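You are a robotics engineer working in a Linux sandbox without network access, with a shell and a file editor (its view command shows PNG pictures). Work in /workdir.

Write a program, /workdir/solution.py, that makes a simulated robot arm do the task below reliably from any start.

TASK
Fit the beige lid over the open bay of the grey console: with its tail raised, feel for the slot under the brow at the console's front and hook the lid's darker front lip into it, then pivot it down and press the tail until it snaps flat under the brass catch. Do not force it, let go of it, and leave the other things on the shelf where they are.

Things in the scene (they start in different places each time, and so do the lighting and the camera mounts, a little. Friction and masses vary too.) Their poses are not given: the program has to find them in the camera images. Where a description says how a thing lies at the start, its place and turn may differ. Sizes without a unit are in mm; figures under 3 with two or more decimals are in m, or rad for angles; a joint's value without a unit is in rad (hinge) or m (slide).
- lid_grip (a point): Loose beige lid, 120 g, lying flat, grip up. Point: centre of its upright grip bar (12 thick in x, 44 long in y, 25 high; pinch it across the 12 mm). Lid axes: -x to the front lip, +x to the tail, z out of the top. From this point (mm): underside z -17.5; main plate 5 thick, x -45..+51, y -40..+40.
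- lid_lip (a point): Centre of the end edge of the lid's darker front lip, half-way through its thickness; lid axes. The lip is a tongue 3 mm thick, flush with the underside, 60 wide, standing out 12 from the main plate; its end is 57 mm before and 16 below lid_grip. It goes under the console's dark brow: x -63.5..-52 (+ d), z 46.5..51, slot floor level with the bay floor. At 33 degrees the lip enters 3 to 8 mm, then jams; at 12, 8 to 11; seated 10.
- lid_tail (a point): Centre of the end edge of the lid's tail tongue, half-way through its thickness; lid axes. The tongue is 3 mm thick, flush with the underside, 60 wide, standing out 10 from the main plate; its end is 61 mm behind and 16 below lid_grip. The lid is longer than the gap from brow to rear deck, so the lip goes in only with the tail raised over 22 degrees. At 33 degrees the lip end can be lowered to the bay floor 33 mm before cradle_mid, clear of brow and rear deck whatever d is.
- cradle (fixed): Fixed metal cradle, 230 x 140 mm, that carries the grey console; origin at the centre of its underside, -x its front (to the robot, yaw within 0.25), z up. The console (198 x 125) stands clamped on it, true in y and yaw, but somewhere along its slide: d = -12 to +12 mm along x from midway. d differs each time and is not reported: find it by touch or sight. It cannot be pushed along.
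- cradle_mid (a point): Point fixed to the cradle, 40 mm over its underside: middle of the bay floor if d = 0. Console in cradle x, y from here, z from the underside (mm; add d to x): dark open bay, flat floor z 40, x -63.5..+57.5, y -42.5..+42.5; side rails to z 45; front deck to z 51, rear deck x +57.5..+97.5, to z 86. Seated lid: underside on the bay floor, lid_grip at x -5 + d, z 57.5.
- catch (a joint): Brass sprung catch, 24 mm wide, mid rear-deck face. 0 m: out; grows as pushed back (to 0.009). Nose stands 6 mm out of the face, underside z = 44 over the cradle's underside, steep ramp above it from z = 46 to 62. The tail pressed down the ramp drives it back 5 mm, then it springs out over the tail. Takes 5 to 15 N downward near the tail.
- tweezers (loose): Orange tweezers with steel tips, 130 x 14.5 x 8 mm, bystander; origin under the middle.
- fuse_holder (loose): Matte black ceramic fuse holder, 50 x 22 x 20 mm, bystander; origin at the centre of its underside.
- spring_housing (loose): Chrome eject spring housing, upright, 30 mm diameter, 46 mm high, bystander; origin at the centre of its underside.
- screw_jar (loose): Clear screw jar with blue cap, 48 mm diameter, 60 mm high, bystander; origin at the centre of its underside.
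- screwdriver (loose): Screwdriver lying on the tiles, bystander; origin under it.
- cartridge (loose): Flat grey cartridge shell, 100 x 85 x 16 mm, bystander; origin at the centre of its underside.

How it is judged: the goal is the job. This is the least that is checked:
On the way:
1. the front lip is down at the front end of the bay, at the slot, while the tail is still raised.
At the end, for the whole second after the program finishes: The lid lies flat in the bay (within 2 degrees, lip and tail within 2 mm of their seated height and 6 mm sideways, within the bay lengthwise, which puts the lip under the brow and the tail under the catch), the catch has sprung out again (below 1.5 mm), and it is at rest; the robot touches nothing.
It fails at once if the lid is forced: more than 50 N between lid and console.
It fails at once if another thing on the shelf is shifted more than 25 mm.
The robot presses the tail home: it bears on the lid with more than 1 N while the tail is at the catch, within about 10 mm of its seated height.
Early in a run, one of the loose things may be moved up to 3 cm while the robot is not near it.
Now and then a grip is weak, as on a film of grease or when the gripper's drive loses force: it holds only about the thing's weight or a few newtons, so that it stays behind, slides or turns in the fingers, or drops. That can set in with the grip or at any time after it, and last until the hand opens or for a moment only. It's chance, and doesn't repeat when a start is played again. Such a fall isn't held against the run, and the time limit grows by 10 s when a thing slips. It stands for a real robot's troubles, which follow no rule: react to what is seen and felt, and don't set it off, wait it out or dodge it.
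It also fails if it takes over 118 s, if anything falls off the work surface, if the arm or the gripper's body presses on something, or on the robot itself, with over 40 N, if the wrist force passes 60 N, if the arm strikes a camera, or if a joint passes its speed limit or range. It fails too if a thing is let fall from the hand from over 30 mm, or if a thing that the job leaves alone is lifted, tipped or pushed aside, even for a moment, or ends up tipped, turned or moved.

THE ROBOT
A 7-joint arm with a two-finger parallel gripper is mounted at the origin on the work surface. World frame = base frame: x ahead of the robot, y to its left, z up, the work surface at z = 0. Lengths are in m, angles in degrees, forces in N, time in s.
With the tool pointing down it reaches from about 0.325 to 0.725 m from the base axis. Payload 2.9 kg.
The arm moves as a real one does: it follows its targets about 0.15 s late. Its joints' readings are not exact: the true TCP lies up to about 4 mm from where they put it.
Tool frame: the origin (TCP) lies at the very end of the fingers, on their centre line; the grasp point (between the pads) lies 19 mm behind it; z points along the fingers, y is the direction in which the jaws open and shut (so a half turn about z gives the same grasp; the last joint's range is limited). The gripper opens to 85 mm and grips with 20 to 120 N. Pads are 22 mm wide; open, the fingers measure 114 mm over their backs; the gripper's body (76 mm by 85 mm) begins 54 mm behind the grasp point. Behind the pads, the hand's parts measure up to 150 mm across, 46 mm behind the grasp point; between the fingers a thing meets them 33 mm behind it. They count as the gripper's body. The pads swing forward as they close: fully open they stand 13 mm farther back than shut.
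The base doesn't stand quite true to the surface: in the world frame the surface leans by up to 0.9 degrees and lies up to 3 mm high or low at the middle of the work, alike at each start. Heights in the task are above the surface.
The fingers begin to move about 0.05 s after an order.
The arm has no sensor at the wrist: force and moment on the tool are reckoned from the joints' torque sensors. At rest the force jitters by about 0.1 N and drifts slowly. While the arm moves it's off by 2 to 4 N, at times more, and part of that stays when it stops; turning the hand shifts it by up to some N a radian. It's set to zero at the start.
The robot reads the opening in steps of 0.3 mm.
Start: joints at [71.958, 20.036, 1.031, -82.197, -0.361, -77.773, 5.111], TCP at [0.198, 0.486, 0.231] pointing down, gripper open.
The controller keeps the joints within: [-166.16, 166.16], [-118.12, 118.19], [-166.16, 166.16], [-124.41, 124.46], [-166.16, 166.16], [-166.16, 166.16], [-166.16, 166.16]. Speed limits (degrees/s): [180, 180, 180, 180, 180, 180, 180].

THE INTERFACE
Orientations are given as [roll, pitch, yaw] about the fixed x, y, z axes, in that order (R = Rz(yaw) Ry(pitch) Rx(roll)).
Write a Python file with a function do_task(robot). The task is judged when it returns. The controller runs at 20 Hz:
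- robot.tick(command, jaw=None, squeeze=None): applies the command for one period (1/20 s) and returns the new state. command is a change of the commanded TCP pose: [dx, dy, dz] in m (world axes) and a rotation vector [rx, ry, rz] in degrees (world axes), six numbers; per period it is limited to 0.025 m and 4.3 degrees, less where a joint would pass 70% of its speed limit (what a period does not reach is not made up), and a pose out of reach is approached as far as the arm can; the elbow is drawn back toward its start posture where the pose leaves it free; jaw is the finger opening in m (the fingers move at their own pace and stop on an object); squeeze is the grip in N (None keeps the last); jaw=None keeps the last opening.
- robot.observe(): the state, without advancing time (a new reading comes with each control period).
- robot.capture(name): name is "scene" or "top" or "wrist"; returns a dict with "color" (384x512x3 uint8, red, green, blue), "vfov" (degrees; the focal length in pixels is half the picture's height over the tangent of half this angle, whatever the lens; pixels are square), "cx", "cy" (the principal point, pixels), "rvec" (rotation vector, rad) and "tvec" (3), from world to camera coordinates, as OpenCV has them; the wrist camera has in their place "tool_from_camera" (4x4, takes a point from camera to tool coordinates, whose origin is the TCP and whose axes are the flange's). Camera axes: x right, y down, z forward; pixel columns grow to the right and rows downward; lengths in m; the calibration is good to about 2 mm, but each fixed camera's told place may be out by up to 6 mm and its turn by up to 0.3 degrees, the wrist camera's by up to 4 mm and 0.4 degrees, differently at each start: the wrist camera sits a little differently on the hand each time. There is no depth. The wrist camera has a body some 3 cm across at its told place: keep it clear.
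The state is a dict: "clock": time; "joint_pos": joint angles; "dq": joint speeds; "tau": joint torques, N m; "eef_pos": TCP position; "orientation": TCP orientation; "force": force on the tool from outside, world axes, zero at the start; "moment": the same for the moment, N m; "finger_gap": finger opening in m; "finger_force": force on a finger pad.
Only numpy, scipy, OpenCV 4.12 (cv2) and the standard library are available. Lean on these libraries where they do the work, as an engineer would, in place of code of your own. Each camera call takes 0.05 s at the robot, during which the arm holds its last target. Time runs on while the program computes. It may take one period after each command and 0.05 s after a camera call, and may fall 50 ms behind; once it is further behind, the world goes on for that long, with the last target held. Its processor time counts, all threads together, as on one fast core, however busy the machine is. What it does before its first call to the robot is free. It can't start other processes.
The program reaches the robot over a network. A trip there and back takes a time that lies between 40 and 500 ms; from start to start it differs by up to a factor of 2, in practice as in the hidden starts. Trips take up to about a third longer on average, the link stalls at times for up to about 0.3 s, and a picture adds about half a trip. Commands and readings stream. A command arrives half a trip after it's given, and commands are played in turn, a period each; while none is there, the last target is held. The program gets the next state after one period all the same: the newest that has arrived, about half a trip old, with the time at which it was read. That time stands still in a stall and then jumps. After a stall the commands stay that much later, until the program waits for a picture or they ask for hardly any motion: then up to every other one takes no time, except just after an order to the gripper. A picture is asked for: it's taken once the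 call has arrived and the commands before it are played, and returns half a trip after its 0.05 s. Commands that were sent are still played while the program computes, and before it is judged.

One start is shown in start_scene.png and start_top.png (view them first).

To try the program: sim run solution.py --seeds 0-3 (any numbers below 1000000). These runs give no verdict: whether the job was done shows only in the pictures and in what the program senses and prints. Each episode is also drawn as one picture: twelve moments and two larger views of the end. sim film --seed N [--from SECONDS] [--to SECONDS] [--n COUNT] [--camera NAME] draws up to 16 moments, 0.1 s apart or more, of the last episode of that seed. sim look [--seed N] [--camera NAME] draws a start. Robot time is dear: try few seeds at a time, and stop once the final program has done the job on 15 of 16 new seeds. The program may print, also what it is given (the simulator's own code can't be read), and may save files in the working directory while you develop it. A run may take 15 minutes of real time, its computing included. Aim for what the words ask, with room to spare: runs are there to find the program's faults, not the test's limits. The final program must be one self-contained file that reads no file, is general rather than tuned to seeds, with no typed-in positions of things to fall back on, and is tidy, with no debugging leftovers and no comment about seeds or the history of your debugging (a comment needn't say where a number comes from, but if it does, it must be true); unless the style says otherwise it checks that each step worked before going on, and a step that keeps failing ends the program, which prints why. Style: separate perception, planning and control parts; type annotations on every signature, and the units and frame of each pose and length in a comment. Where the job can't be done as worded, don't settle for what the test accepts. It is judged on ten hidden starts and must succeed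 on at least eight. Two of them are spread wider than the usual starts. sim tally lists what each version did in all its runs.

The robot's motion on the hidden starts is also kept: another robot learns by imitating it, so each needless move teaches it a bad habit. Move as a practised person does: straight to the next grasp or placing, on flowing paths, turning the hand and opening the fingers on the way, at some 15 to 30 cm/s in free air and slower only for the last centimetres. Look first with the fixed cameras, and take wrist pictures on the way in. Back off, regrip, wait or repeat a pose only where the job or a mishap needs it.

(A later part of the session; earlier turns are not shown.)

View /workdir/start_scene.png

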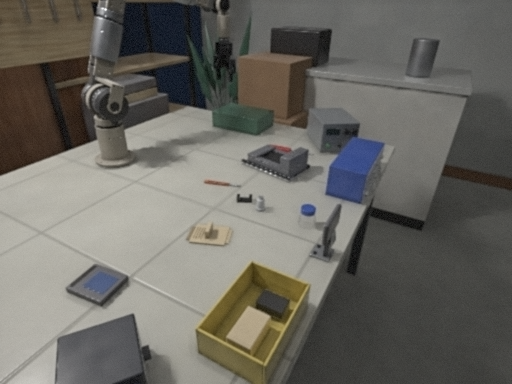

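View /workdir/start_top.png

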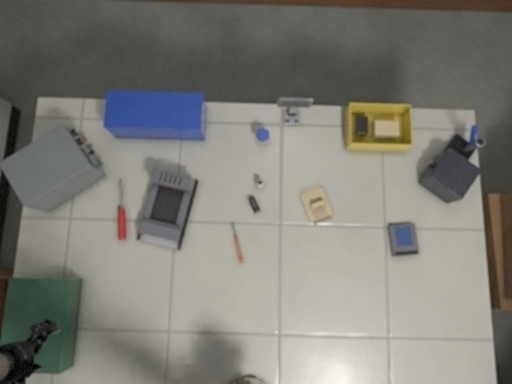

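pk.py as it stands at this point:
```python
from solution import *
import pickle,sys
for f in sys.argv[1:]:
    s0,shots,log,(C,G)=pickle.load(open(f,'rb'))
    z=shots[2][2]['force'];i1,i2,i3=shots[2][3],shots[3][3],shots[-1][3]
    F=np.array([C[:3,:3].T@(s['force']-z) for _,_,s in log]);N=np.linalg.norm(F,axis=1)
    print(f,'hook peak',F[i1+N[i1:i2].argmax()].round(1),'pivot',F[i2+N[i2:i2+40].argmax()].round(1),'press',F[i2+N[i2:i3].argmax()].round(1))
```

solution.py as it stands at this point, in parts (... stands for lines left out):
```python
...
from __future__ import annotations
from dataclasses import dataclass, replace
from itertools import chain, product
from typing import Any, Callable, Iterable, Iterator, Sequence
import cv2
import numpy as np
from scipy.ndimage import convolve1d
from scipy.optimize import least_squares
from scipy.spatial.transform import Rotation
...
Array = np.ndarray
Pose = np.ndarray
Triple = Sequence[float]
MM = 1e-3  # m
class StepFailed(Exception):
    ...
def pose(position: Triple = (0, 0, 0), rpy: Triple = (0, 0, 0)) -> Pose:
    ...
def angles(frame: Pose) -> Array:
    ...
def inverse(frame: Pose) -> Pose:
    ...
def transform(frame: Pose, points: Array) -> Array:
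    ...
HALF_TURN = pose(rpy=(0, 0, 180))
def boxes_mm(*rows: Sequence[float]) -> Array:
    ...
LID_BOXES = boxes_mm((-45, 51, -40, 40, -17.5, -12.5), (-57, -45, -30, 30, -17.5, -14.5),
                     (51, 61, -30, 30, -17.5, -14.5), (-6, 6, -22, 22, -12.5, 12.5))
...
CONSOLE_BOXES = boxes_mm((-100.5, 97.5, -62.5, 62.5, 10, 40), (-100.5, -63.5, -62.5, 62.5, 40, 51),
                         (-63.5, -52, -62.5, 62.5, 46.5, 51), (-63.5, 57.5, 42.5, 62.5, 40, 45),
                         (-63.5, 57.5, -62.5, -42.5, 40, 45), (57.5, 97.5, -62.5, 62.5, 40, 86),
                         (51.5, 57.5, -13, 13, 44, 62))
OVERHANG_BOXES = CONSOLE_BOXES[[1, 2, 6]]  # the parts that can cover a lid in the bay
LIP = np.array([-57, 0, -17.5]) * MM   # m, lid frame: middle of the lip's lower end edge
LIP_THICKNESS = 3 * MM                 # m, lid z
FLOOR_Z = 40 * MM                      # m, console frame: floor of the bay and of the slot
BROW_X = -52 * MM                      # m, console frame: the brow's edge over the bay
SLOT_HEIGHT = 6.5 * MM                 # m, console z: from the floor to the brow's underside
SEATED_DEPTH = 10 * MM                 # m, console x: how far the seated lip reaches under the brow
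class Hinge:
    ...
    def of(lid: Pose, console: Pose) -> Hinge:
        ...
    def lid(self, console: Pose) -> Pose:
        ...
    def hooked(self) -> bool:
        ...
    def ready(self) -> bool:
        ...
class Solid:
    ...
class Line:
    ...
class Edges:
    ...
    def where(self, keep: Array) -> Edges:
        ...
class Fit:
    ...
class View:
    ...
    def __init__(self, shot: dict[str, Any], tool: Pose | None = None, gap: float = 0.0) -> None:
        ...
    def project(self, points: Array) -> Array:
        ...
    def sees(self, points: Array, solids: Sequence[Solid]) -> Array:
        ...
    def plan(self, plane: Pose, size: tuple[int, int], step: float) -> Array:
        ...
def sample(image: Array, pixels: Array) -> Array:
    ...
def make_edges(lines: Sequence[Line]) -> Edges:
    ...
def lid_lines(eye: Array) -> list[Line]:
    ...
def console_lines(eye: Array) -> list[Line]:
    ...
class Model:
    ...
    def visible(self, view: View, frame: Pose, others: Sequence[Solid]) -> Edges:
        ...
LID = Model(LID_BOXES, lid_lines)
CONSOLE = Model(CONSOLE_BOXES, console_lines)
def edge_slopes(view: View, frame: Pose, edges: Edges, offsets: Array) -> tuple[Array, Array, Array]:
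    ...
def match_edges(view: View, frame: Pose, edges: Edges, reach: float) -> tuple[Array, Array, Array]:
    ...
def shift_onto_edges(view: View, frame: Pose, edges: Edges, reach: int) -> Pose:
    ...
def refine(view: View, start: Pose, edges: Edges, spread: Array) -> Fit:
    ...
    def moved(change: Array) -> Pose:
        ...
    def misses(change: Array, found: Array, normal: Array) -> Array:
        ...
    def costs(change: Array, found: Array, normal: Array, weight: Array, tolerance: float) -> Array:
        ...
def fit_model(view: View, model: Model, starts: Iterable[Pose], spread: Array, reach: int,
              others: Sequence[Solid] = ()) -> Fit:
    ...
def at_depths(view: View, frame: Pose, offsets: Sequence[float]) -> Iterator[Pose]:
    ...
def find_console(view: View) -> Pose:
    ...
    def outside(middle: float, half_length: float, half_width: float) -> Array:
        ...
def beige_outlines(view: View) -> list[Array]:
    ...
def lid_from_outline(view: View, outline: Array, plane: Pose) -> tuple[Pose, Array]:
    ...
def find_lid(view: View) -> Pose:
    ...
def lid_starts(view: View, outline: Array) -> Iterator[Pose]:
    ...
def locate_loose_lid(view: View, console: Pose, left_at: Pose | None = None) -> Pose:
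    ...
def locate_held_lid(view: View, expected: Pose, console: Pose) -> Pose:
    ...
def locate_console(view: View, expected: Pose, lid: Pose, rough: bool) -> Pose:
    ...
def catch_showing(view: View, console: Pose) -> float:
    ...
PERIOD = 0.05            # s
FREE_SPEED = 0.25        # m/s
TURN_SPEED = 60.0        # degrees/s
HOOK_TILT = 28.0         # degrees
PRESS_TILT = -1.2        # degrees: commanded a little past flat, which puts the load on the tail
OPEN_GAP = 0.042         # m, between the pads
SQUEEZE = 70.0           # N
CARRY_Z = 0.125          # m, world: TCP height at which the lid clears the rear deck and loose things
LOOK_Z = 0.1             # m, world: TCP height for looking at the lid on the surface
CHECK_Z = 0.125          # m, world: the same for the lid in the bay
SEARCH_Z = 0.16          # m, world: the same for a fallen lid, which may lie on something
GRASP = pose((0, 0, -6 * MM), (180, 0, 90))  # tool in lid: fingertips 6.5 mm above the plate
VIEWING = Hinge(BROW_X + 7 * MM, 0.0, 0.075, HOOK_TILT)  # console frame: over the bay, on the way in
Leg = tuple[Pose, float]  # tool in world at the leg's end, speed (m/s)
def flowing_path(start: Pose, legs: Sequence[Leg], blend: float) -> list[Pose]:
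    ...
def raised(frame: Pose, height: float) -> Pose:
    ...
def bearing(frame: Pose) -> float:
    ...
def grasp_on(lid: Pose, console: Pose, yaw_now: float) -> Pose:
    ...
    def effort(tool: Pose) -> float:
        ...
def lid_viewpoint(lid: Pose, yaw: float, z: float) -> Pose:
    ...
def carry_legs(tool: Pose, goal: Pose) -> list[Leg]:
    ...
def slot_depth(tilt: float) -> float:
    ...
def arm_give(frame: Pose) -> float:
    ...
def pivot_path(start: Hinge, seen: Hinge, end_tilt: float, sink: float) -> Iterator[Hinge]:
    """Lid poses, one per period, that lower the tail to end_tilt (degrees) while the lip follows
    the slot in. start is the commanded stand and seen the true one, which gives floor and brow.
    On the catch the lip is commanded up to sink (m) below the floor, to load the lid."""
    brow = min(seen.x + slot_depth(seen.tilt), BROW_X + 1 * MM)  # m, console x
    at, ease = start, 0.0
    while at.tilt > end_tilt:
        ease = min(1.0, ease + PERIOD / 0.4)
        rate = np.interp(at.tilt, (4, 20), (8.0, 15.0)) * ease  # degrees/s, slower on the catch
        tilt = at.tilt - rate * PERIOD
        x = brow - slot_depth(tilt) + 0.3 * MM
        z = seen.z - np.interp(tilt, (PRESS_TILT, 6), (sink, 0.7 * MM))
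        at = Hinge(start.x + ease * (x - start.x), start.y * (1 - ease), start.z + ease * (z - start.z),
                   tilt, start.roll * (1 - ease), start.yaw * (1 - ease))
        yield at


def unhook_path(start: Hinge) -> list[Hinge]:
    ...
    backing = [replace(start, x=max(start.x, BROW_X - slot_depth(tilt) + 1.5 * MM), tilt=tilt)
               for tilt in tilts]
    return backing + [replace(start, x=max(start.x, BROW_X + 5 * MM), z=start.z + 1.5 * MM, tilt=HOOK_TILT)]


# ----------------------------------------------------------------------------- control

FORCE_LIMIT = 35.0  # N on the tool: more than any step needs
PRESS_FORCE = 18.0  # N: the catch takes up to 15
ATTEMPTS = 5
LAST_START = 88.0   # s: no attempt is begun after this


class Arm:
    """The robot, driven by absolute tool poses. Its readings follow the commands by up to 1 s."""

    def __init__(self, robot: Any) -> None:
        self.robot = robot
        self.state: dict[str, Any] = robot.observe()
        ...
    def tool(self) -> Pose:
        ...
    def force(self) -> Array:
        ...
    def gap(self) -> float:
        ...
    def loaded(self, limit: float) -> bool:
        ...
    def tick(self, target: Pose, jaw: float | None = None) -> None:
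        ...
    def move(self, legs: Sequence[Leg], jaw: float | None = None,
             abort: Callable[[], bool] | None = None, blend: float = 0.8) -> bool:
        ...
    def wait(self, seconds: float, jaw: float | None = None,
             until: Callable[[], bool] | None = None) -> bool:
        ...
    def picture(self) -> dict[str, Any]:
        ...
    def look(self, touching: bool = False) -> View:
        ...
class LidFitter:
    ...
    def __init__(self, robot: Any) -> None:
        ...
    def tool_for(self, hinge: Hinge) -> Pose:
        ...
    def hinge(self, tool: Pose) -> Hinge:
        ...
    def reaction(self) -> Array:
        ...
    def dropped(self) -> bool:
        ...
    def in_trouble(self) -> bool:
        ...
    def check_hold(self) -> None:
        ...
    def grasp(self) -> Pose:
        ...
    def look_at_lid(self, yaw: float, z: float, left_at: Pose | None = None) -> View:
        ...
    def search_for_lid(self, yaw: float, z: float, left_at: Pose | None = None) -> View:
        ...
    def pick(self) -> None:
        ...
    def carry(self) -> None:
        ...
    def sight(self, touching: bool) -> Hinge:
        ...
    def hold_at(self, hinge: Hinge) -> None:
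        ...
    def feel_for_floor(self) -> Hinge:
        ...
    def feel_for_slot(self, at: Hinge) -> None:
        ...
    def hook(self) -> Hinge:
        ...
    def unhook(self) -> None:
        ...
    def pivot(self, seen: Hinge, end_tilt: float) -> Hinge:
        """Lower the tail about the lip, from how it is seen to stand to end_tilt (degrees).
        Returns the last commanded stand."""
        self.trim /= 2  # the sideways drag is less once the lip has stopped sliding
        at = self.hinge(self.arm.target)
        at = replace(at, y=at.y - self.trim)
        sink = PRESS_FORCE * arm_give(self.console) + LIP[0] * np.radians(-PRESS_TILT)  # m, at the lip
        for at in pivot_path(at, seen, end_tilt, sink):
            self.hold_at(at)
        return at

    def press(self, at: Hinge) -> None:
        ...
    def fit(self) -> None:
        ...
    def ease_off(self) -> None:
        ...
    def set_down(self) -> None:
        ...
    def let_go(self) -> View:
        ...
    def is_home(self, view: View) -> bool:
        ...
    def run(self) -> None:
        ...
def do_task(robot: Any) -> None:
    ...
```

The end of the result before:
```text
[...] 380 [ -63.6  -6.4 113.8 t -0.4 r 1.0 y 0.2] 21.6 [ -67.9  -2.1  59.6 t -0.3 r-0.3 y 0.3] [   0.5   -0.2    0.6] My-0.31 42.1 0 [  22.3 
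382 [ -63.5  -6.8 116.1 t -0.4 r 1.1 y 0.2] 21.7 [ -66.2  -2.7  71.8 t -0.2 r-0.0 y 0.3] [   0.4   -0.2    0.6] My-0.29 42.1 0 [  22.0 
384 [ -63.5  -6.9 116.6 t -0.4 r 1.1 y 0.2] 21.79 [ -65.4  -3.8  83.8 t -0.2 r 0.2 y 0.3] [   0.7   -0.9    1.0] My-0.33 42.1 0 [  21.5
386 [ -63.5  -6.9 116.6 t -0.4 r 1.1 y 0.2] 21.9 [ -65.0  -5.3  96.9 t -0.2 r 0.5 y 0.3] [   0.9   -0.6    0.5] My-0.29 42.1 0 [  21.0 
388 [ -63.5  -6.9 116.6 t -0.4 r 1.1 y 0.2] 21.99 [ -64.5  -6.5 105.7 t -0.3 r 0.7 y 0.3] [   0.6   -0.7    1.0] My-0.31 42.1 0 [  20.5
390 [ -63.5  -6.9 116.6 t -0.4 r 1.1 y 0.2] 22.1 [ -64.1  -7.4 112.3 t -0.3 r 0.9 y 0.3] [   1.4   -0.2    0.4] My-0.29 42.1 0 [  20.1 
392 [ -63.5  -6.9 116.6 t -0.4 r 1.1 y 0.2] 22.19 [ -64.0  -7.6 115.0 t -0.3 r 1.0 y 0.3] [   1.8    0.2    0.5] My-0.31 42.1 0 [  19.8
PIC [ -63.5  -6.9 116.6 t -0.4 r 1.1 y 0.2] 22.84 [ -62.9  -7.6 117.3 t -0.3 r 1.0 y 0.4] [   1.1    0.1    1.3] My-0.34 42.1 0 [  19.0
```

```bash
cd /workdir && cat > sp.py <<'E'
from solution import *
import pickle,sys
np.set_printoptions(precision=2,suppress=True,linewidth=220,formatter={'float':lambda x:'%6.2f'%x})
for f in sys.argv[1:]:
    s0,shots,log,(C,G)=pickle.load(open(f,'rb'))
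    z=shots[2][2]['force'];j=[i for i,l in enumerate(log) if l[1] is not None and l[1]>0.03][-2]
    print(f,C[:3,3],'open at',j, 'gap falls at',[i for i in range(j,len(log)) if log[i][2]['finger_gap']>.012][0])
    q0=log[j-14][2]['joint_pos']
    for i in range(j-14,j+10):
        c,_,s=log[i];print(i,c[:3]*1e3,c[3:],'|',round(s['clock'],2),(s['force']-z),np.array(s['joint_pos'])[[1,3,5]]-np.array(q0)[[1,3,5]],np.array(s['tau'])[[1,3,5]])
E
python3 sp.py d/r_59221.pk d/r_21293.pk d/r_72656.pk
```

```text
d/r_59221.pk [  0.49   0.08  -0.00] open at 357 gap falls at 365
343 [ -0.00   0.03   0.00] [  0.00   0.00   0.00] | 19.75 [  4.87  -2.46   7.92] [  0.00   0.00   0.00] [-14.03  11.07  -1.69]
344 [ -0.00   0.03   0.00] [  0.00   0.00   0.00] | 19.8 [  4.78  -2.22   8.41] [  0.19   0.32  -0.49] [-14.02  10.95  -1.63]
345 [ -0.00   0.02   0.00] [  0.00   0.00   0.00] | 19.85 [  2.73  -2.79  11.82] [  0.36   0.65  -1.03] [-12.39  10.62  -1.25]
346 [ -0.00   0.02  -0.04] [  0.00   0.00   0.00] | 19.89 [  1.35  -3.07  14.28] [  0.50   0.93  -1.48] [-11.93  10.60  -1.05]
347 [ -0.00   0.02  -0.04] [  0.00   0.00   0.00] | 19.95 [ -0.59  -3.05  17.81] [  0.70   1.31  -2.10] [-10.91  10.22  -0.71]
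348 [ -0.00   0.02  -0.04] [  0.00   0.00   0.00] | 20.0 [ -0.92  -2.86  19.28] [  0.84   1.60  -2.59] [-10.68   9.56  -0.71]
349 [ -0.02  -0.12   0.17] [ -0.01  -0.06   0.01] | 20.05 [ -1.56  -2.98  20.10] [  0.91   1.78  -2.91] [-10.28   9.53  -0.67]
350 [ -0.09  -0.47   0.67] [ -0.03  -0.24   0.03] | 20.1 [ -1.54  -3.21  20.45] [  0.93   1.86  -3.09] [ -9.93   9.56  -0.68]
351 [ -0.15  -0.82   1.17] [ -0.05  -0.41   0.06] | 20.15 [ -1.79  -2.82  21.29] [  0.92   1.91  -3.19] [-11.37   9.33  -0.70]
352 [ -0.15  -0.82   1.17] [ -0.05  -0.41   0.06] | 20.2 [ -1.63  -2.80  22.65] [  0.92   1.92  -3.26] [-13.25   8.89  -0.73]
353 [ -0.09  -0.47   0.66] [ -0.03  -0.23   0.03] | 20.25 [ -2.70  -2.82  25.36] [  0.91   1.93  -3.32] [-15.13   8.40  -0.48]
354 [ -0.02  -0.12   0.16] [ -0.01  -0.06   0.01] | 20.3 [ -3.82  -2.45  28.71] [  0.90   1.93  -3.36] [-16.96   7.82  -0.22]
355 [  0.00   0.00   0.00] [  0.00   0.00   0.00] | 20.35 [ -5.09  -1.97  32.16] [  0.89   1.94  -3.41] [-18.68   7.12   0.07]
356 [  0.00   0.00   0.00] [  0.00   0.00   0.00] | 20.4 [ -6.15  -1.38  35.17] [  0.88   1.94  -3.44] [-20.30   6.28   0.26]
357 [  0.00   0.00   0.00] [  0.00   0.00   0.00] | 20.45 [ -5.43  -2.23  31.92] [  0.88   1.93  -3.43] [-21.40   4.98   0.50]
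358 [  0.00   0.00   0.00] [  0.00   0.00   0.00] | 20.5 [ -4.98  -3.17  27.05] [  0.86   1.92  -3.42] [-24.56   2.08   1.22]
359 [  0.00   0.00   0.00] [  0.00   0.00   0.00] | 20.55 [ -3.66  -3.44  24.25] [  0.77   1.85  -3.37] [-26.73   1.34   1.87]
360 [  0.00   0.00   0.00] [  0.00   0.00   0.00] | 20.6 [ -1.73  -2.39  20.09] [  0.59   1.62  -3.05] [-28.50   1.73   1.24]
361 [ -0.00   0.00   0.02] [ -0.00   0.00  -0.00] | 20.64 [ -0.99  -2.34  16.52] [  0.41   1.37  -2.72] [-29.33   2.26   1.11]
362 [ -0.00   0.00   0.10] [  0.00   0.00   0.00] | 20.69 [ -0.62  -2.40  13.84] [  0.21   1.06  -2.29] [-30.41   3.14   1.13]
363 [ -0.00   0.01   0.26] [  0.00   0.00   0.00] | 20.75 [  0.75  -2.44  11.37] [  0.04   0.81  -1.98] [-31.51   3.28   0.85]
364 [ -0.01   0.01   0.54] [  0.00   0.00   0.00] | 20.8 [  1.66  -1.91  10.22] [ -0.05   0.68  -1.83] [-32.19   3.10   0.70]
365 [ -0.01   0.02   0.93] [  0.00   0.00   0.00] | 20.85 [  1.35  -0.84   2.76] [ -0.10   0.57  -1.76] [-34.57   4.13   0.92]
366 [ -0.01   0.03   1.45] [  0.00   0.00   0.00] | 20.9 [  0.08  -0.75   0.97] [ -0.07   0.36  -1.77] [-40.95   6.69   1.29]
d/r_21293.pk [  0.45   0.20  -0.00] open at 375 gap falls at 386
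361 [ -0.00  -0.01  -0.00] [  0.00   0.00   0.00] | 21.43 [ -1.88  -0.82   5.18] [  0.00   0.00   0.00] [-14.85  14.58  -0.46]
362 [ -0.00  -0.00  -0.00] [  0.00   0.00   0.00] | 21.48 [ -0.61  -0.58   4.13] [  0.20   0.37  -0.38] [-15.11  13.58  -0.75]
363 [ -0.00  -0.01  -0.00] [  0.00   0.00   0.00] | 21.53 [ -2.04  -0.80   7.33] [  0.39   0.69  -0.85] [-14.91  13.24  -0.60]
364 [  0.00   0.00  -0.04] [  0.00   0.00   0.00] | 21.58 [ -4.53  -0.94  11.38] [  0.55   1.02  -1.37] [-12.75  12.83  -0.23]
365 [  0.00   0.00  -0.04] [  0.00   0.00   0.00] | 21.63 [ -6.61  -1.24  14.84] [  0.71   1.35  -1.88] [-11.53  12.64   0.08]
366 [  0.00  -0.00  -0.04] [  0.00   0.00   0.00] | 21.68 [ -8.40  -1.18  18.23] [  0.88   1.68  -2.38] [-10.50  12.23   0.37]
367 [  0.00  -0.00   0.21] [ -0.01  -0.08   0.00] | 21.73 [-10.15  -1.52  20.67] [  1.00   1.92  -2.75] [-10.11  11.96   0.65]
368 [  0.01  -0.00   0.77] [ -0.03  -0.28   0.01] | 21.78 [-10.64  -1.48  22.44] [  1.10   2.14  -3.09] [ -9.45  11.91   0.80]
369 [  0.02  -0.00   1.28] [ -0.04  -0.47   0.01] | 21.83 [-10.96  -1.42  22.61] [  1.14   2.24  -3.25] [ -9.22  12.04   0.85]
370 [  0.02  -0.00   1.22] [ -0.04  -0.45   0.01] | 21.88 [-11.25  -1.50  22.69] [  1.15   2.28  -3.32] [ -9.13  12.12   0.85]
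371 [  0.01  -0.00   0.66] [ -0.02  -0.24   0.01] | 21.93 [-10.88  -1.67  22.41] [  1.16   2.31  -3.37] [ -9.21  12.15   0.83]
372 [  0.00  -0.00   0.15] [ -0.01  -0.06   0.00] | 21.98 [-10.96  -2.28  22.78] [  1.16   2.31  -3.39] [ -9.71  12.09   0.85]
373 [  0.00   0.00   0.00] [  0.00   0.00   0.00] | 22.03 [-10.82  -2.18  23.30] [  1.16   2.32  -3.41] [-10.19  11.91   0.86]
374 [  0.00   0.00   0.00] [  0.00   0.00   0.00] | 22.08 [-10.92  -2.54  23.97] [  1.16   2.32  -3.42] [-10.71  11.70   0.89]
375 [  0.00   0.00   0.00] [  0.00   0.00   0.00] | 22.13 [-11.17  -2.63  25.03] [  1.15   2.32  -3.43] [-11.13  11.49   0.96]
376 [  0.00   0.00   0.00] [  0.00   0.00   0.00] | 22.18 [-11.48  -2.77  25.84] [  1.15   2.32  -3.44] [-11.46  11.19   1.05]
377 [  0.00   0.00   0.00] [  0.00   0.00   0.00] | 22.22 [-11.68  -3.16  26.64] [  1.15   2.32  -3.45] [-11.70  11.02   1.10]
378 [  0.00   0.00   0.00] [  0.00   0.00   0.00] | 22.28 [-12.01  -3.29  27.79] [  1.14   2.32  -3.45] [-13.83  10.11   1.30]
379 [  0.00  -0.00   0.02] [ -0.00   0.00   0.00] | 22.33 [-11.80  -3.97  27.90] [  1.14   2.32  -3.45] [-19.58   7.72   1.96]
380 [  0.00  -0.00   0.10] [  0.00   0.00   0.00] | 22.38 [-11.94  -2.68  25.84] [  1.14   2.32  -3.45] [-26.06   3.37   3.38]
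381 [  0.00  -0.00   0.26] [  0.00   0.00   0.00] | 22.43 [-10.31  -3.19  20.11] [  1.06   2.20  -3.29] [-28.91   4.11   3.50]
382 [  0.00  -0.00   0.54] [  0.00   0.00   0.00] | 22.48 [ -8.85  -3.91  16.48] [  0.95   2.00  -3.03] [-29.79   4.82   3.22]
383 [  0.00  -0.01   0.93] [  0.00   0.00   0.00] | 22.52 [ -6.72  -4.34  12.82] [  0.81   1.77  -2.70] [-31.28   5.26   2.80]
384 [  0.00  -0.02   1.45] [ -0.00  -0.00  -0.00] | 22.57 [ -6.02  -3.96  10.52] [  0.72   1.60  -2.47] [-32.39   5.46   2.55]
d/r_72656.pk [  0.58  -0.33  -0.01] open at 393 gap falls at 402
379 [ -0.02   0.08  -0.07] [  0.00   0.00   0.00] | 21.68 [ -5.19   0.83  16.76] [  0.00   0.00   0.00] [-18.74  10.52  -0.82]
380 [ -0.02   0.08  -0.07] [  0.00   0.00   0.00] | 21.73 [ -5.06   0.90  17.06] [ -0.00  -0.00  -0.02] [-19.32  10.15  -0.76]
381 [ -0.02   0.08  -0.07] [  0.00   0.00   0.00] | 21.77 [ -5.53   1.17  17.32] [ -0.00   0.00  -0.03] [-19.67   9.85  -0.67]
382 [ -0.02   0.08  -0.07] [  0.00   0.00   0.00] | 21.83 [ -6.04   1.45  18.04] [ -0.01  -0.00  -0.04] [-20.33   9.13  -0.50]
383 [  0.04  -0.11   0.17] [  0.00  -0.04   0.01] | 21.88 [ -6.64   1.60  18.68] [ -0.01  -0.00  -0.06] [-20.74   8.65  -0.37]
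384 [  0.15  -0.44   0.69] [  0.01  -0.16   0.03] | 21.93 [ -7.16   2.02  19.34] [ -0.01  -0.00  -0.07] [-21.35   7.93  -0.21]
385 [  0.29  -0.87   1.39] [  0.01  -0.31   0.06] | 21.97 [ -7.49   2.18  19.57] [ -0.01  -0.00  -0.08] [-21.68   7.52  -0.10]
386 [  0.38  -1.14   1.81] [  0.02  -0.41   0.08] | 22.03 [ -8.27   2.80  20.48] [ -0.01  -0.01  -0.10] [-22.38   6.69   0.10]
387 [  0.34  -1.00   1.60] [  0.01  -0.36   0.07] | 22.07 [ -8.77   2.85  20.59] [ -0.01  -0.01  -0.10] [-22.80   6.13   0.20]
388 [  0.20  -0.61   0.97] [  0.01  -0.22   0.04] | 22.13 [ -9.50   3.27  21.12] [ -0.02  -0.01  -0.12] [-23.39   5.39   0.37]
389 [  0.08  -0.24   0.38] [  0.00  -0.09   0.02] | 22.18 [ -9.84   3.65  21.74] [ -0.02  -0.01  -0.13] [-23.84   4.75   0.52]
390 [  0.01  -0.04   0.07] [  0.00  -0.02   0.00] | 22.23 [-10.15   4.10  22.22] [ -0.02  -0.01  -0.13] [-24.25   4.23   0.65]
391 [  0.00   0.00   0.00] [  0.00   0.00   0.00] | 22.27 [-10.72   4.08  22.37] [ -0.02  -0.01  -0.14] [-24.75   3.62   0.79]
392 [  0.00   0.00   0.00] [  0.00   0.00   0.00] | 22.32 [-11.49   4.55  23.09] [ -0.02  -0.01  -0.15] [-25.69   3.03   0.96]
393 [  0.00   0.00   0.00] [  0.00   0.00   0.00] | 22.38 [-11.66   4.58  23.81] [ -0.02  -0.02  -0.15] [-29.05   2.93   1.29]
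394 [  0.00   0.00   0.00] [  0.00   0.00   0.00] | 22.42 [-10.82   4.45  24.58] [ -0.03  -0.04  -0.14] [-32.82   2.34   1.68]
395 [  0.00   0.00   0.00] [  0.00   0.00   0.00] | 22.48 [ -8.50   2.80  22.27] [ -0.06  -0.09  -0.10] [-36.20   1.82   2.43]
396 [  0.00   0.00   0.00] [  0.00   0.00   0.00] | 22.52 [ -7.91   2.74  19.11] [ -0.14  -0.22   0.04] [-38.81   2.91   2.43]
397 [ -0.00  -0.00   0.02] [  0.00   0.00  -0.00] | 22.57 [ -7.53   2.56  16.28] [ -0.23  -0.35   0.18] [-40.60   3.73   2.40]
398 [ -0.00  -0.00   0.10] [  0.00   0.00   0.00] | 22.63 [ -7.14   2.36  12.40] [ -0.36  -0.55   0.40] [-43.23   4.80   2.34]
399 [ -0.00  -0.00   0.26] [  0.00   0.00   0.00] | 22.68 [ -7.03   2.10  11.28] [ -0.41  -0.64   0.50] [-44.21   5.14   2.31]
400 [ -0.01  -0.01   0.54] [  0.00   0.00   0.00] | 22.73 [ -6.69   2.23  10.51] [ -0.46  -0.72   0.58] [-44.80   5.29   2.32]
401 [ -0.01  -0.01   0.93] [  0.00   0.00   0.00] | 22.78 [ -6.77   2.17  10.40] [ -0.49  -0.77   0.63] [-45.07   5.35   2.33]
402 [ -0.02  -0.01   1.45] [ -0.00   0.00  -0.00] | 22.82 [ -3.19   0.07   1.77] [ -0.49  -0.82   0.73] [-46.02   6.15   1.36]
```

```bash
cd /workdir && python3 - <<'E'
s=open('solution.py').read()
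def rep(a,b):
    global s
    assert s.count(a)==1,(a,s.count(a))
    s=s.replace(a,b)
rep("np.interp(at.tilt, (4, 20), (8.0, 15.0))","np.interp(at.tilt, (0, 4, 20), (3.5, 8.0, 15.0))")
rep("sink = PRESS_FORCE * arm_give","sink = LANDING_FORCE * arm_give")
rep('''FORCE_LIMIT = 35.0  # N on the tool: more than any step needs
PRESS_FORCE = 18.0  # N: the catch takes up to 15
ATTEMPTS = 5
LAST_START = 88.0   # s: no attempt is begun after this
''','''FORCE_LIMIT = 35.0    # N on the tool: more than any step needs
LANDING_FORCE = 13.0  # N: the load with which the pivot is planned to end
PRESS_FORCE = 17.0    # N: the catch takes up to 15
ATTEMPTS = 5
LAST_START = 88.0     # s: no attempt is begun after this
''')
open('solution.py','w').write(s)
E
cat solution.py rec.txt > dev.py; sim run dev.py --seeds 202,108,203 2>&1 | cut -c1-200; python3 pk.py $(ls -t d/r_*.pk | head -3)
```

```text
seed 202: ran (24.67 s, 0.21 s of it while the program computed)
  peaks (forces smoothed over 0.04 s; joint_speed as a share of its limit): {'wrist_N': 29.25, 'joint_speed': 0.26}
  printed:
    12.3 seen [ -45.6   3.9  78.4 t 26.7 r 0.3 y 1.2] cmd [ -43.7   5.2  79.3 t 26.7 r 0.4 y 1.1] grip [-0.  -2.7 -6. ] [180.    0.8  89.9] con [489.3  83.5  -3.3] [ 0.3 -1.3  5.2] F [0. 0. 0.]
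    16.5 seen [ -58.9  -0.7  41.5 t 29.4 r 0.6 y 0.0] cmd [ -57.9   0.4  41.2 t 29.1 r 0.7 y 0.0] grip [-0.1 -2.9 -6.3] [-179.3    1.6   90. ] con [489.5  84.3  -2. ] [ 0.5 -0.9  5.2] F [ 9.4  0.6 -8.
    20.3 felt [ -64.8  -0.7  42.8 t -1.1 r-0.2 y 0.1] cmd [ -64.1   1.8  40.6 t -1.3 r 0.0 y-0.0] [-1.3 -2.8 17.2]
    23.1 end  [ -63.5  -0.5  42.6 t -1.2 r-0.4 y-0.4] catch 1.00 True
    the lid is flat in the bay and the catch is out
    /workdir/d/r_59221.pk
seed 108: ran (27.19 s, 0.28 s of it while the program computed)
  peaks (forces smoothed over 0.04 s; joint_speed as a share of its limit): {'wrist_N': 25.35, 'joint_speed': 0.63}
  printed:
    13.2 seen [ -50.0  -3.1  76.0 t 27.7 r-1.1 y 1.9] cmd [ -48.9  -1.1  76.7 t 27.7 r-0.9 y 1.7] grip [ 0.  -2.4 -4.8] [179.9  -0.2  90.1] con [453.1 200.5  -2.5] [ 0.6 -0.2 -4.5] F [0. 0. 0.]
    18.3 seen [ -58.9  -1.5  40.6 t 28.4 r 0.0 y 0.2] cmd [ -58.3   0.3  40.7 t 28.3 r 0.5 y-0.6] grip [-0.  -2.8 -5.9] [-179.8    0.2   90.2] con [454.3 202.1  -1.2] [ 0.6 -0.2 -4.1] F [-0.5 -0.4  0.
    22.6 felt [ -63.2   0.2  41.9 t -1.2 r 0.1 y-0.1] cmd [ -63.9   0.4  39.4 t -1.4 r 0.0 y 0.0] [-5.6 -4.1 17.4]
    25.6 end  [ -61.3   1.2  41.9 t -0.1 r-0.6 y 0.0] catch 1.00 True
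    the lid is flat in the bay and the catch is out
    /workdir/d/r_21293.pk
seed 203: ran (27.92 s, 0.09 s of it while the program computed)
  peaks (forces smoothed over 0.04 s; joint_speed as a share of its limit): {'wrist_N': 25.87, 'joint_speed': 0.26}
  printed:
    12.5 seen [ -51.9  13.1  77.8 t 28.3 r-1.5 y-0.9] cmd [ -51.7  14.0  77.6 t 28.4 r-1.5 y-1.0] grip [ 0.  -0.1 -5.6] [-179.7    1.3  -90. ] con [ 564.2 -230.1   -3.4] [ 0.2  0.7 -8. ] F [0. 0. 0.]
    18.7 seen [ -58.8  -0.1  42.3 t 26.6 r-0.4 y 0.5] cmd [ -58.2   0.4  42.4 t 26.6 r-0.3 y 0.2] grip [ 0.  0. -6.] [-179.7    1.4  -90. ] con [ 564.6 -229.6   -6.9] [ 0.3 -0.7 -8. ] F [ 5.5 -0.9 -8.
    23.4 felt [ -62.1  -0.7  42.7 t -1.3 r 0.1 y 0.3] cmd [ -63.2   1.1  39.1 t -1.2 r 0.0 y-0.0] [-11.2   2.6  17.3]
    26.4 end  [ -60.3  -2.9  41.9 t -1.4 r-0.3 y 0.7] catch 0.95 True
    the lid is flat in the bay and the catch is out
    /workdir/d/r_88253.pk
seed 108 drawn, picture: /workdir/pics/film_40_108.png
seed 202 drawn, picture: /workdir/pics/film_40_202.png
seed 203 drawn, picture: /workdir/pics/film_40_203.png
3 run
d/r_88253.pk hook peak [ 7.1 -0.9 -9.5] pivot [  8.   -2.7 -15.5] press [-13.5   3.4  23.7]
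d/r_21293.pk hook peak [12.5  1.4 -9.4] pivot [-0.8 -1.1  9.6] press [-9.6 -5.5 23.4]
d/r_59221.pk hook peak [ 10.7  -0.5 -14.9] pivot [ 9.3  0.6 -8.3] press [-5.4 -0.9 30.6]
```

```bash
cd /workdir && md5sum solution.py && sim run solution.py --seeds 210-215 2>&1 | cut -c1-200
```

```text
5c18dc9ba2392782d1db5bd9f93fb924  solution.py
seed 210: ran (27.36 s, 0.07 s of it while the program computed)
  peaks (forces smoothed over 0.04 s; joint_speed as a share of its limit): {'wrist_N': 18.83, 'joint_speed': 0.61}
  printed:
    the lid is flat in the bay and the catch is out
seed 211: ran (24.19 s, 0.09 s of it while the program computed)
  peaks (forces smoothed over 0.04 s; joint_speed as a share of its limit): {'wrist_N': 22.74, 'joint_speed': 0.53}
  printed:
    the lid is flat in the bay and the catch is out
seed 212: ran (25.56 s, 0.06 s of it while the program computed)
  peaks (forces smoothed over 0.04 s; joint_speed as a share of its limit): {'wrist_N': 24.62, 'joint_speed': 0.51}
  printed:
    the lid is flat in the bay and the catch is out
seed 213: ran (25.22 s, 0.23 s of it while the program computed)
  peaks (forces smoothed over 0.04 s; joint_speed as a share of its limit): {'wrist_N': 25.57, 'joint_speed': 0.23}
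  printed:
    the lid is flat in the bay and the catch is out
seed 214: ran (23.72 s, 0.13 s of it while the program computed)
  peaks (forces smoothed over 0.04 s; joint_speed as a share of its limit): {'wrist_N': 18.64, 'joint_speed': 0.59}
  printed:
    the lid is flat in the bay and the catch is out
seed 215: ran (28.22 s, 0.23 s of it while the program computed)
  peaks (forces smoothed over 0.04 s; joint_speed as a share of its limit): {'wrist_N': 23.98, 'joint_speed': 0.52}
  printed:
    the lid is flat in the bay and the catch is out
seed 210 drawn, picture: /workdir/pics/film_46_210.png
seed 211 drawn, picture: /workdir/pics/film_46_211.png
seed 212 drawn, picture: /workdir/pics/film_46_212.png
seed 213 drawn, picture: /workdir/pics/film_46_213.png
seed 214 drawn, picture: /workdir/pics/film_46_214.png
seed 215 drawn, picture: /workdir/pics/film_46_215.png
6 run
```

```bash
cd /workdir && sim run solution.py --seeds 216-220 2>&1 | cut -c1-200
```

```text
seed 216: ran (23.91 s, 0.08 s of it while the program computed)
  peaks (forces smoothed over 0.04 s; joint_speed as a share of its limit): {'wrist_N': 25.0, 'joint_speed': 0.21}
  printed:
    the lid is flat in the bay and the catch is out
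seed 217: ran (25.53 s, 0.23 s of it while the program computed)
  peaks (forces smoothed over 0.04 s; joint_speed as a share of its limit): {'wrist_N': 20.63, 'joint_speed': 0.33}
  printed:
    the lid is flat in the bay and the catch is out
seed 218: ran (25.84 s, 0.08 s of it while the program computed)
  peaks (forces smoothed over 0.04 s; joint_speed as a share of its limit): {'wrist_N': 21.1, 'joint_speed': 0.49}
  printed:
    the lid is flat in the bay and the catch is out
seed 219: ran (26.34 s, 0.08 s of it while the program computed)
  peaks (forces smoothed over 0.04 s; joint_speed as a share of its limit): {'wrist_N': 23.1, 'joint_speed': 0.19}
  printed:
    the lid is flat in the bay and the catch is out
seed 220: ran (27.29 s)
  peaks (forces smoothed over 0.04 s; joint_speed as a share of its limit): {'wrist_N': 20.75, 'joint_speed': 0.2}
  printed:
    the lid is flat in the bay and the catch is out
seed 216 drawn, picture: /workdir/pics/film_51_216.png
seed 217 drawn, picture: /workdir/pics/film_51_217.png
seed 218 drawn, picture: /workdir/pics/film_51_218.png
seed 219 drawn, picture: /workdir/pics/film_51_219.png
seed 220 drawn, picture: /workdir/pics/film_51_220.png
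5 run
```

```bash
cd /workdir && sim run solution.py --seeds 221-225 2>&1 | cut -c1-200; python3 - <<'E'
import cv2,glob,numpy as np
fs=[sorted(glob.glob(f'/workdir/pics/film_*_{s}.png'))[-1] for s in range(210,226)]
t=[]
for f,s in zip(fs,range(210,226)):
    im=cv2.imread(f)[760:1030,120:540].copy();cv2.putText(im,str(s),(5,20),0,.7,(0,0,255),2);t.append(im)
cv2.imwrite('/workdir/m.png',np.vstack([np.hstack(t[i:i+4]) for i in range(0,16,4)]))
t=[]
for f,s in zip(fs,range(210,226)):
    im=cv2.imread(f);a=im[0:225,0:300];b=im[450:675,900:1200]
    d=np.hstack([a[40:200,40:260],b[40:200,40:260]]).copy();cv2.putText(d,str(s),(5,20),0,.6,(0,0,255),2);t.append(d)
cv2.imwrite('/workdir/m2.png',cv2.resize(np.vstack([np.hstack(t[i:i+3]+[t[0]*0]*(3-len(t[i:i+3]))) for i in range(0,16,3)]),None,fx=1.4,fy=1.4))
E
```

```text
seed 221: ran (26.9 s, 0.2 s of it while the program computed)
  peaks (forces smoothed over 0.04 s; joint_speed as a share of its limit): {'wrist_N': 27.27, 'joint_speed': 0.25}
  printed:
    the lid is flat in the bay and the catch is out
seed 222: ran (24.87 s, 0.08 s of it while the program computed)
  peaks (forces smoothed over 0.04 s; joint_speed as a share of its limit): {'wrist_N': 19.71, 'joint_speed': 0.47}
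  printed:
    the lid is flat in the bay and the catch is out
seed 223: ran (40.55 s, 0.06 s of it while the program computed)
  peaks (forces smoothed over 0.04 s; joint_speed as a share of its limit): {'wrist_N': 18.27, 'joint_speed': 0.52}
  printed:
    the lip is not squarely in the slot: hooking again
    the lid is flat in the bay and the catch is out
seed 224: ran (25.98 s, 0.09 s of it while the program computed)
  peaks (forces smoothed over 0.04 s; joint_speed as a share of its limit): {'wrist_N': 26.22, 'joint_speed': 0.52}
  printed:
    the lid is flat in the bay and the catch is out
seed 225: ran (24.92 s, 0.07 s of it while the program computed)
  peaks (forces smoothed over 0.04 s; joint_speed as a share of its limit): {'wrist_N': 18.4, 'joint_speed': 0.22}
  printed:
    the lid is flat in the bay and the catch is out
seed 221 drawn, picture: /workdir/pics/film_56_221.png
seed 222 drawn, picture: /workdir/pics/film_56_222.png
seed 223 drawn, picture: /workdir/pics/film_56_223.png
seed 224 drawn, picture: /workdir/pics/film_56_224.png
seed 225 drawn, picture: /workdir/pics/film_56_225.png
5 run
```

View /workdir/m.png

View /workdir/m2.png

```bash
cd /workdir && sim film --seed 223 --from 11 --to 37 --n 16 --camera wrist; sim tally; md5sum solution.py
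```

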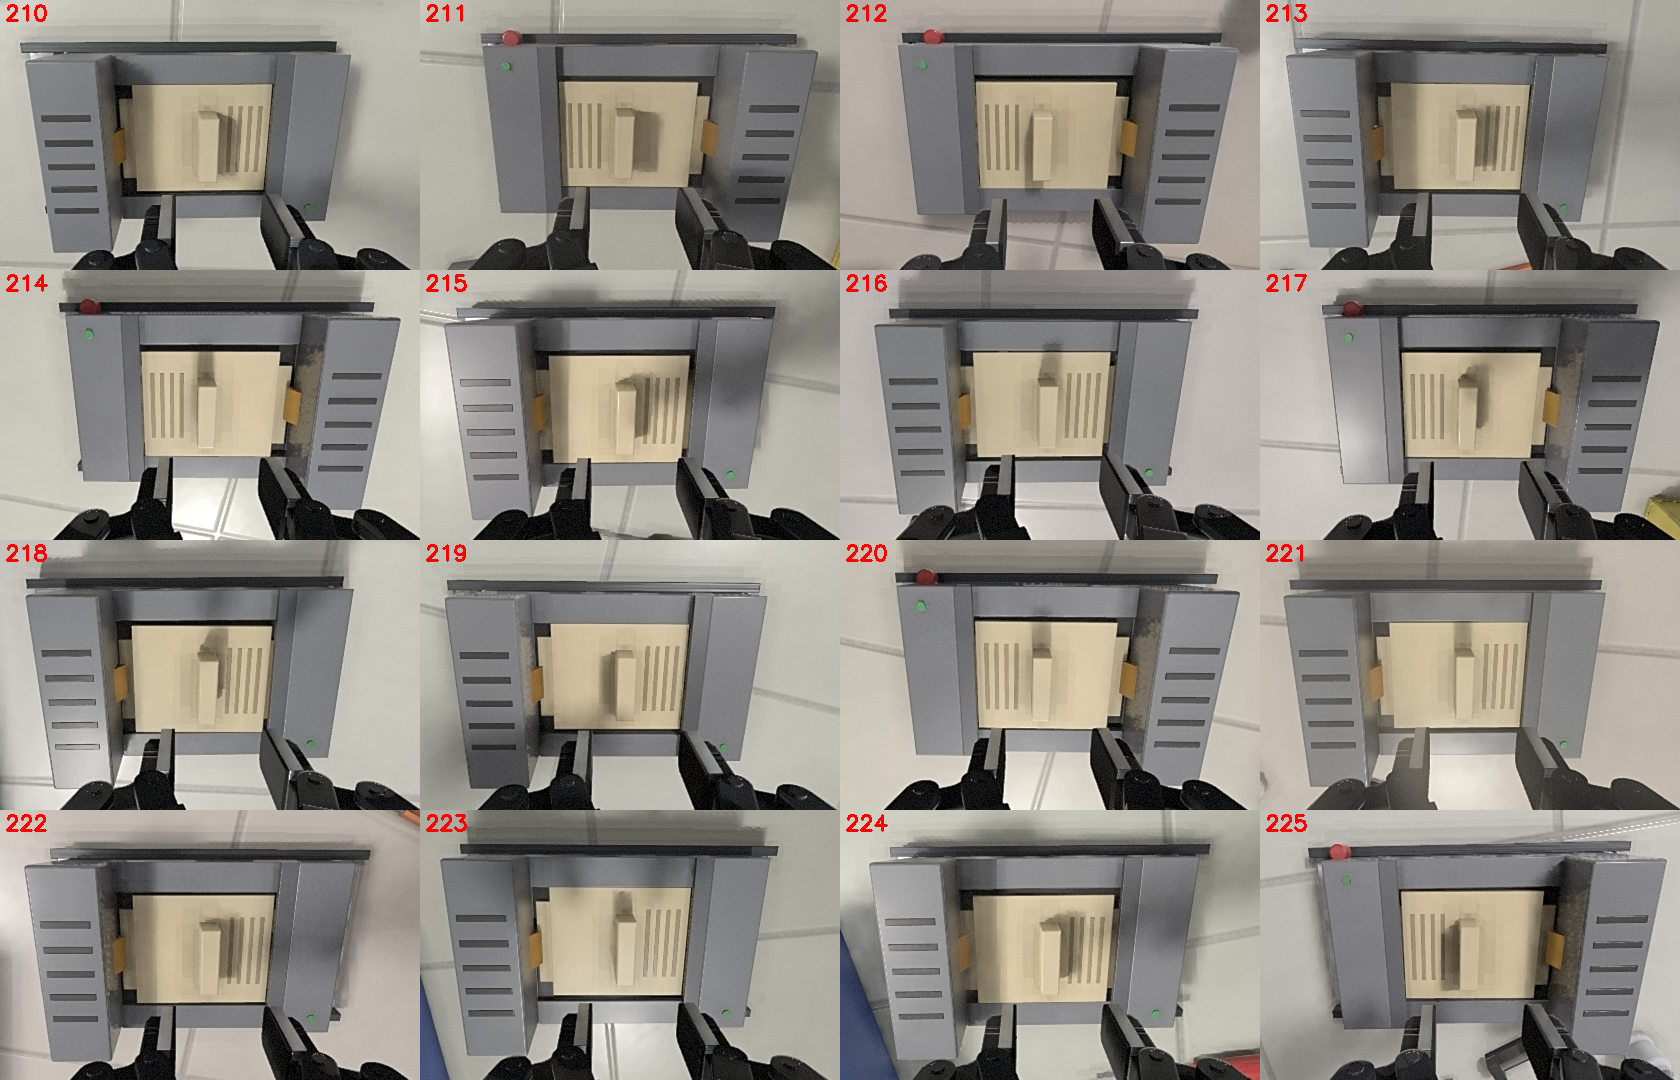

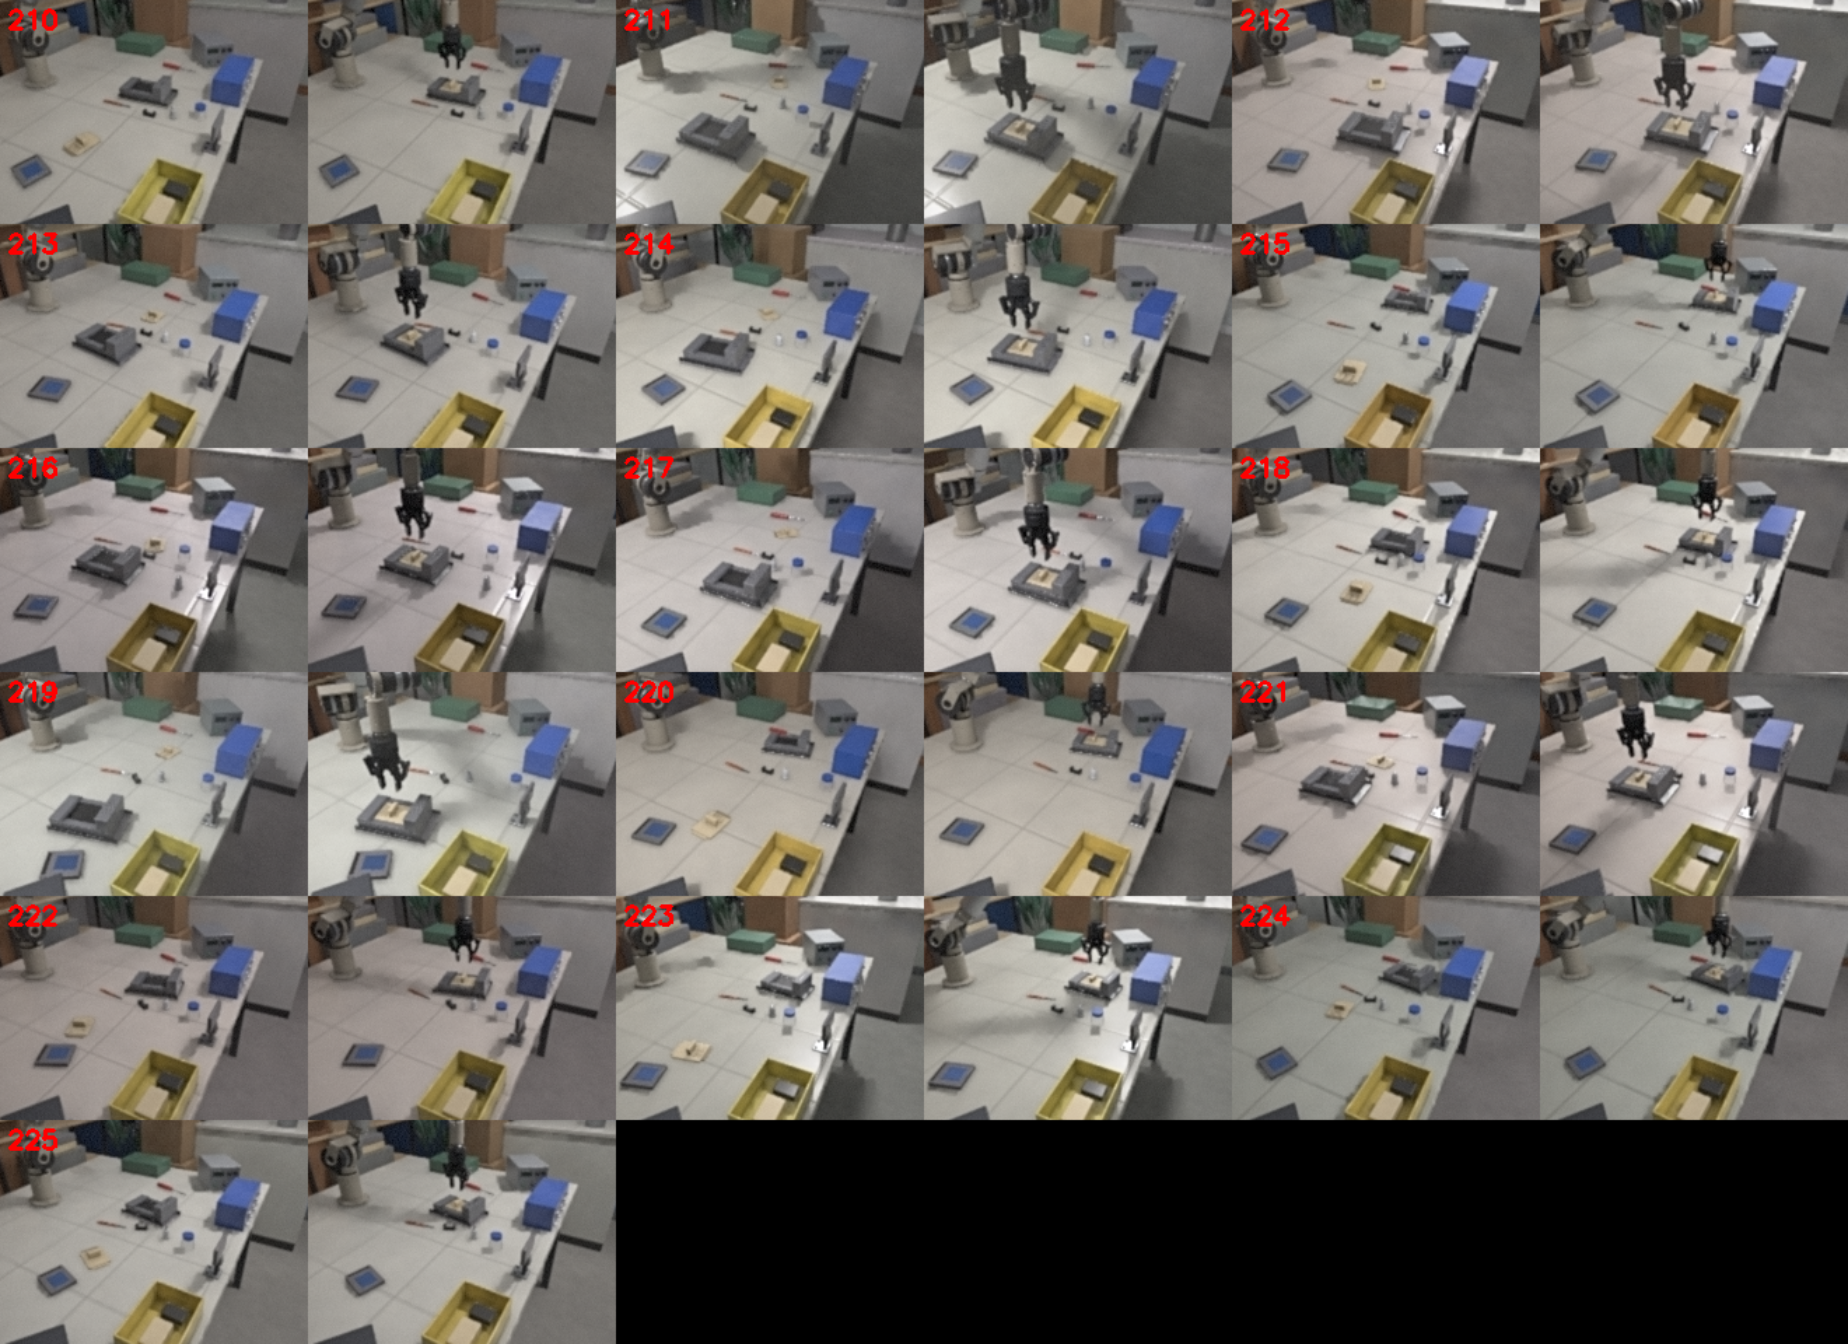

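```text
picture: /workdir/pics/part_0_223.png
versions 1-6: 17 runs
version 7, dev.py: 1 runs, on seeds 135; peak wrist force 26 N, highest fall 0 mm, largest shift of a thing to be left alone 0 mm
version 8, dev.py: 3 runs, on seeds 108,110,117; peak wrist force 41 N, highest fall 0 mm, largest shift of a thing to be left alone 0 mm
version 9, dev2.py: 1 runs, on seeds 135; peak wrist force 32 N, highest fall 0 mm, largest shift of a thing to be left alone 0 mm
version 10, dev.py: 2 runs, on seeds 108,130; peak wrist force 27 N, highest fall 0 mm, largest shift of a thing to be left alone 0 mm
version 11, dev2.py: 1 runs, on seeds 104; peak wrist force 22 N, highest fall 68 mm, largest shift of a thing to be left alone 6 mm
version 12, dev2.py: 2 runs, on seeds 106-107; peak wrist force 24 N, highest fall 38 mm, largest shift of a thing to be left alone 0 mm
version 13, dev.py: 2 runs, on seeds 106-107; peak wrist force 24 N, highest fall 0 mm, largest shift of a thing to be left alone 0 mm
version 14, dev.py: 3 runs, on seeds 107-108,135; peak wrist force 30 N, highest fall 0 mm, largest shift of a thing to be left alone 0 mm
version 15, solution.py: 4 runs, on seeds 200-203; peak wrist force 33 N, highest fall 0 mm, largest shift of a thing to be left alone 0 mm
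version 16, dev.py: 1 runs, on seeds 202; peak wrist force 33 N, highest fall 0 mm, largest shift of a thing to be left alone 0 mm
version 17, dev.py: 3 runs, on seeds 108,202-203; peak wrist force 29 N, highest fall 0 mm, largest shift of a thing to be left alone 0 mm
version 18, solution.py as it stands: 16 runs, on seeds 210-225; peak wrist force 27 N, highest fall 0 mm, largest shift of a thing to be left alone 0 mm
5c18dc9ba2392782d1db5bd9f93fb924  solution.py
```

View /workdir/pics/part_0_223.png

```bash
cd /workdir && python3 - <<'E'
import ast
t=ast.parse(open('solution.py').read())
for n in ast.walk(t):
    if isinstance(n,ast.FunctionDef):
        if n.returns is None or any(a.annotation is None for a in n.args.args if a.arg!='self'): print('unannotated',n.name)
E
grep -niE "seed|debug|open\(|pickle|todo" solution.py; wc -l solution.py
```

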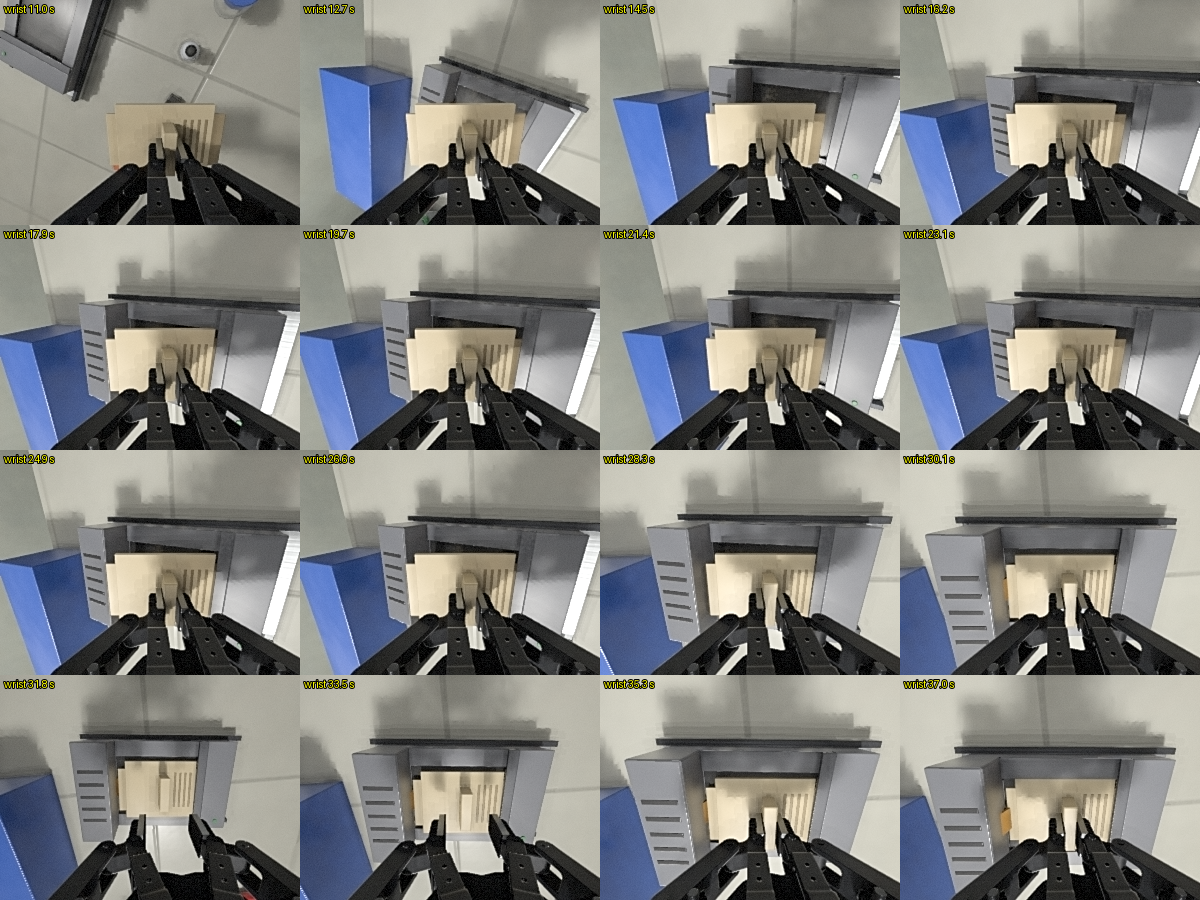

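```text
984 solution.py
```

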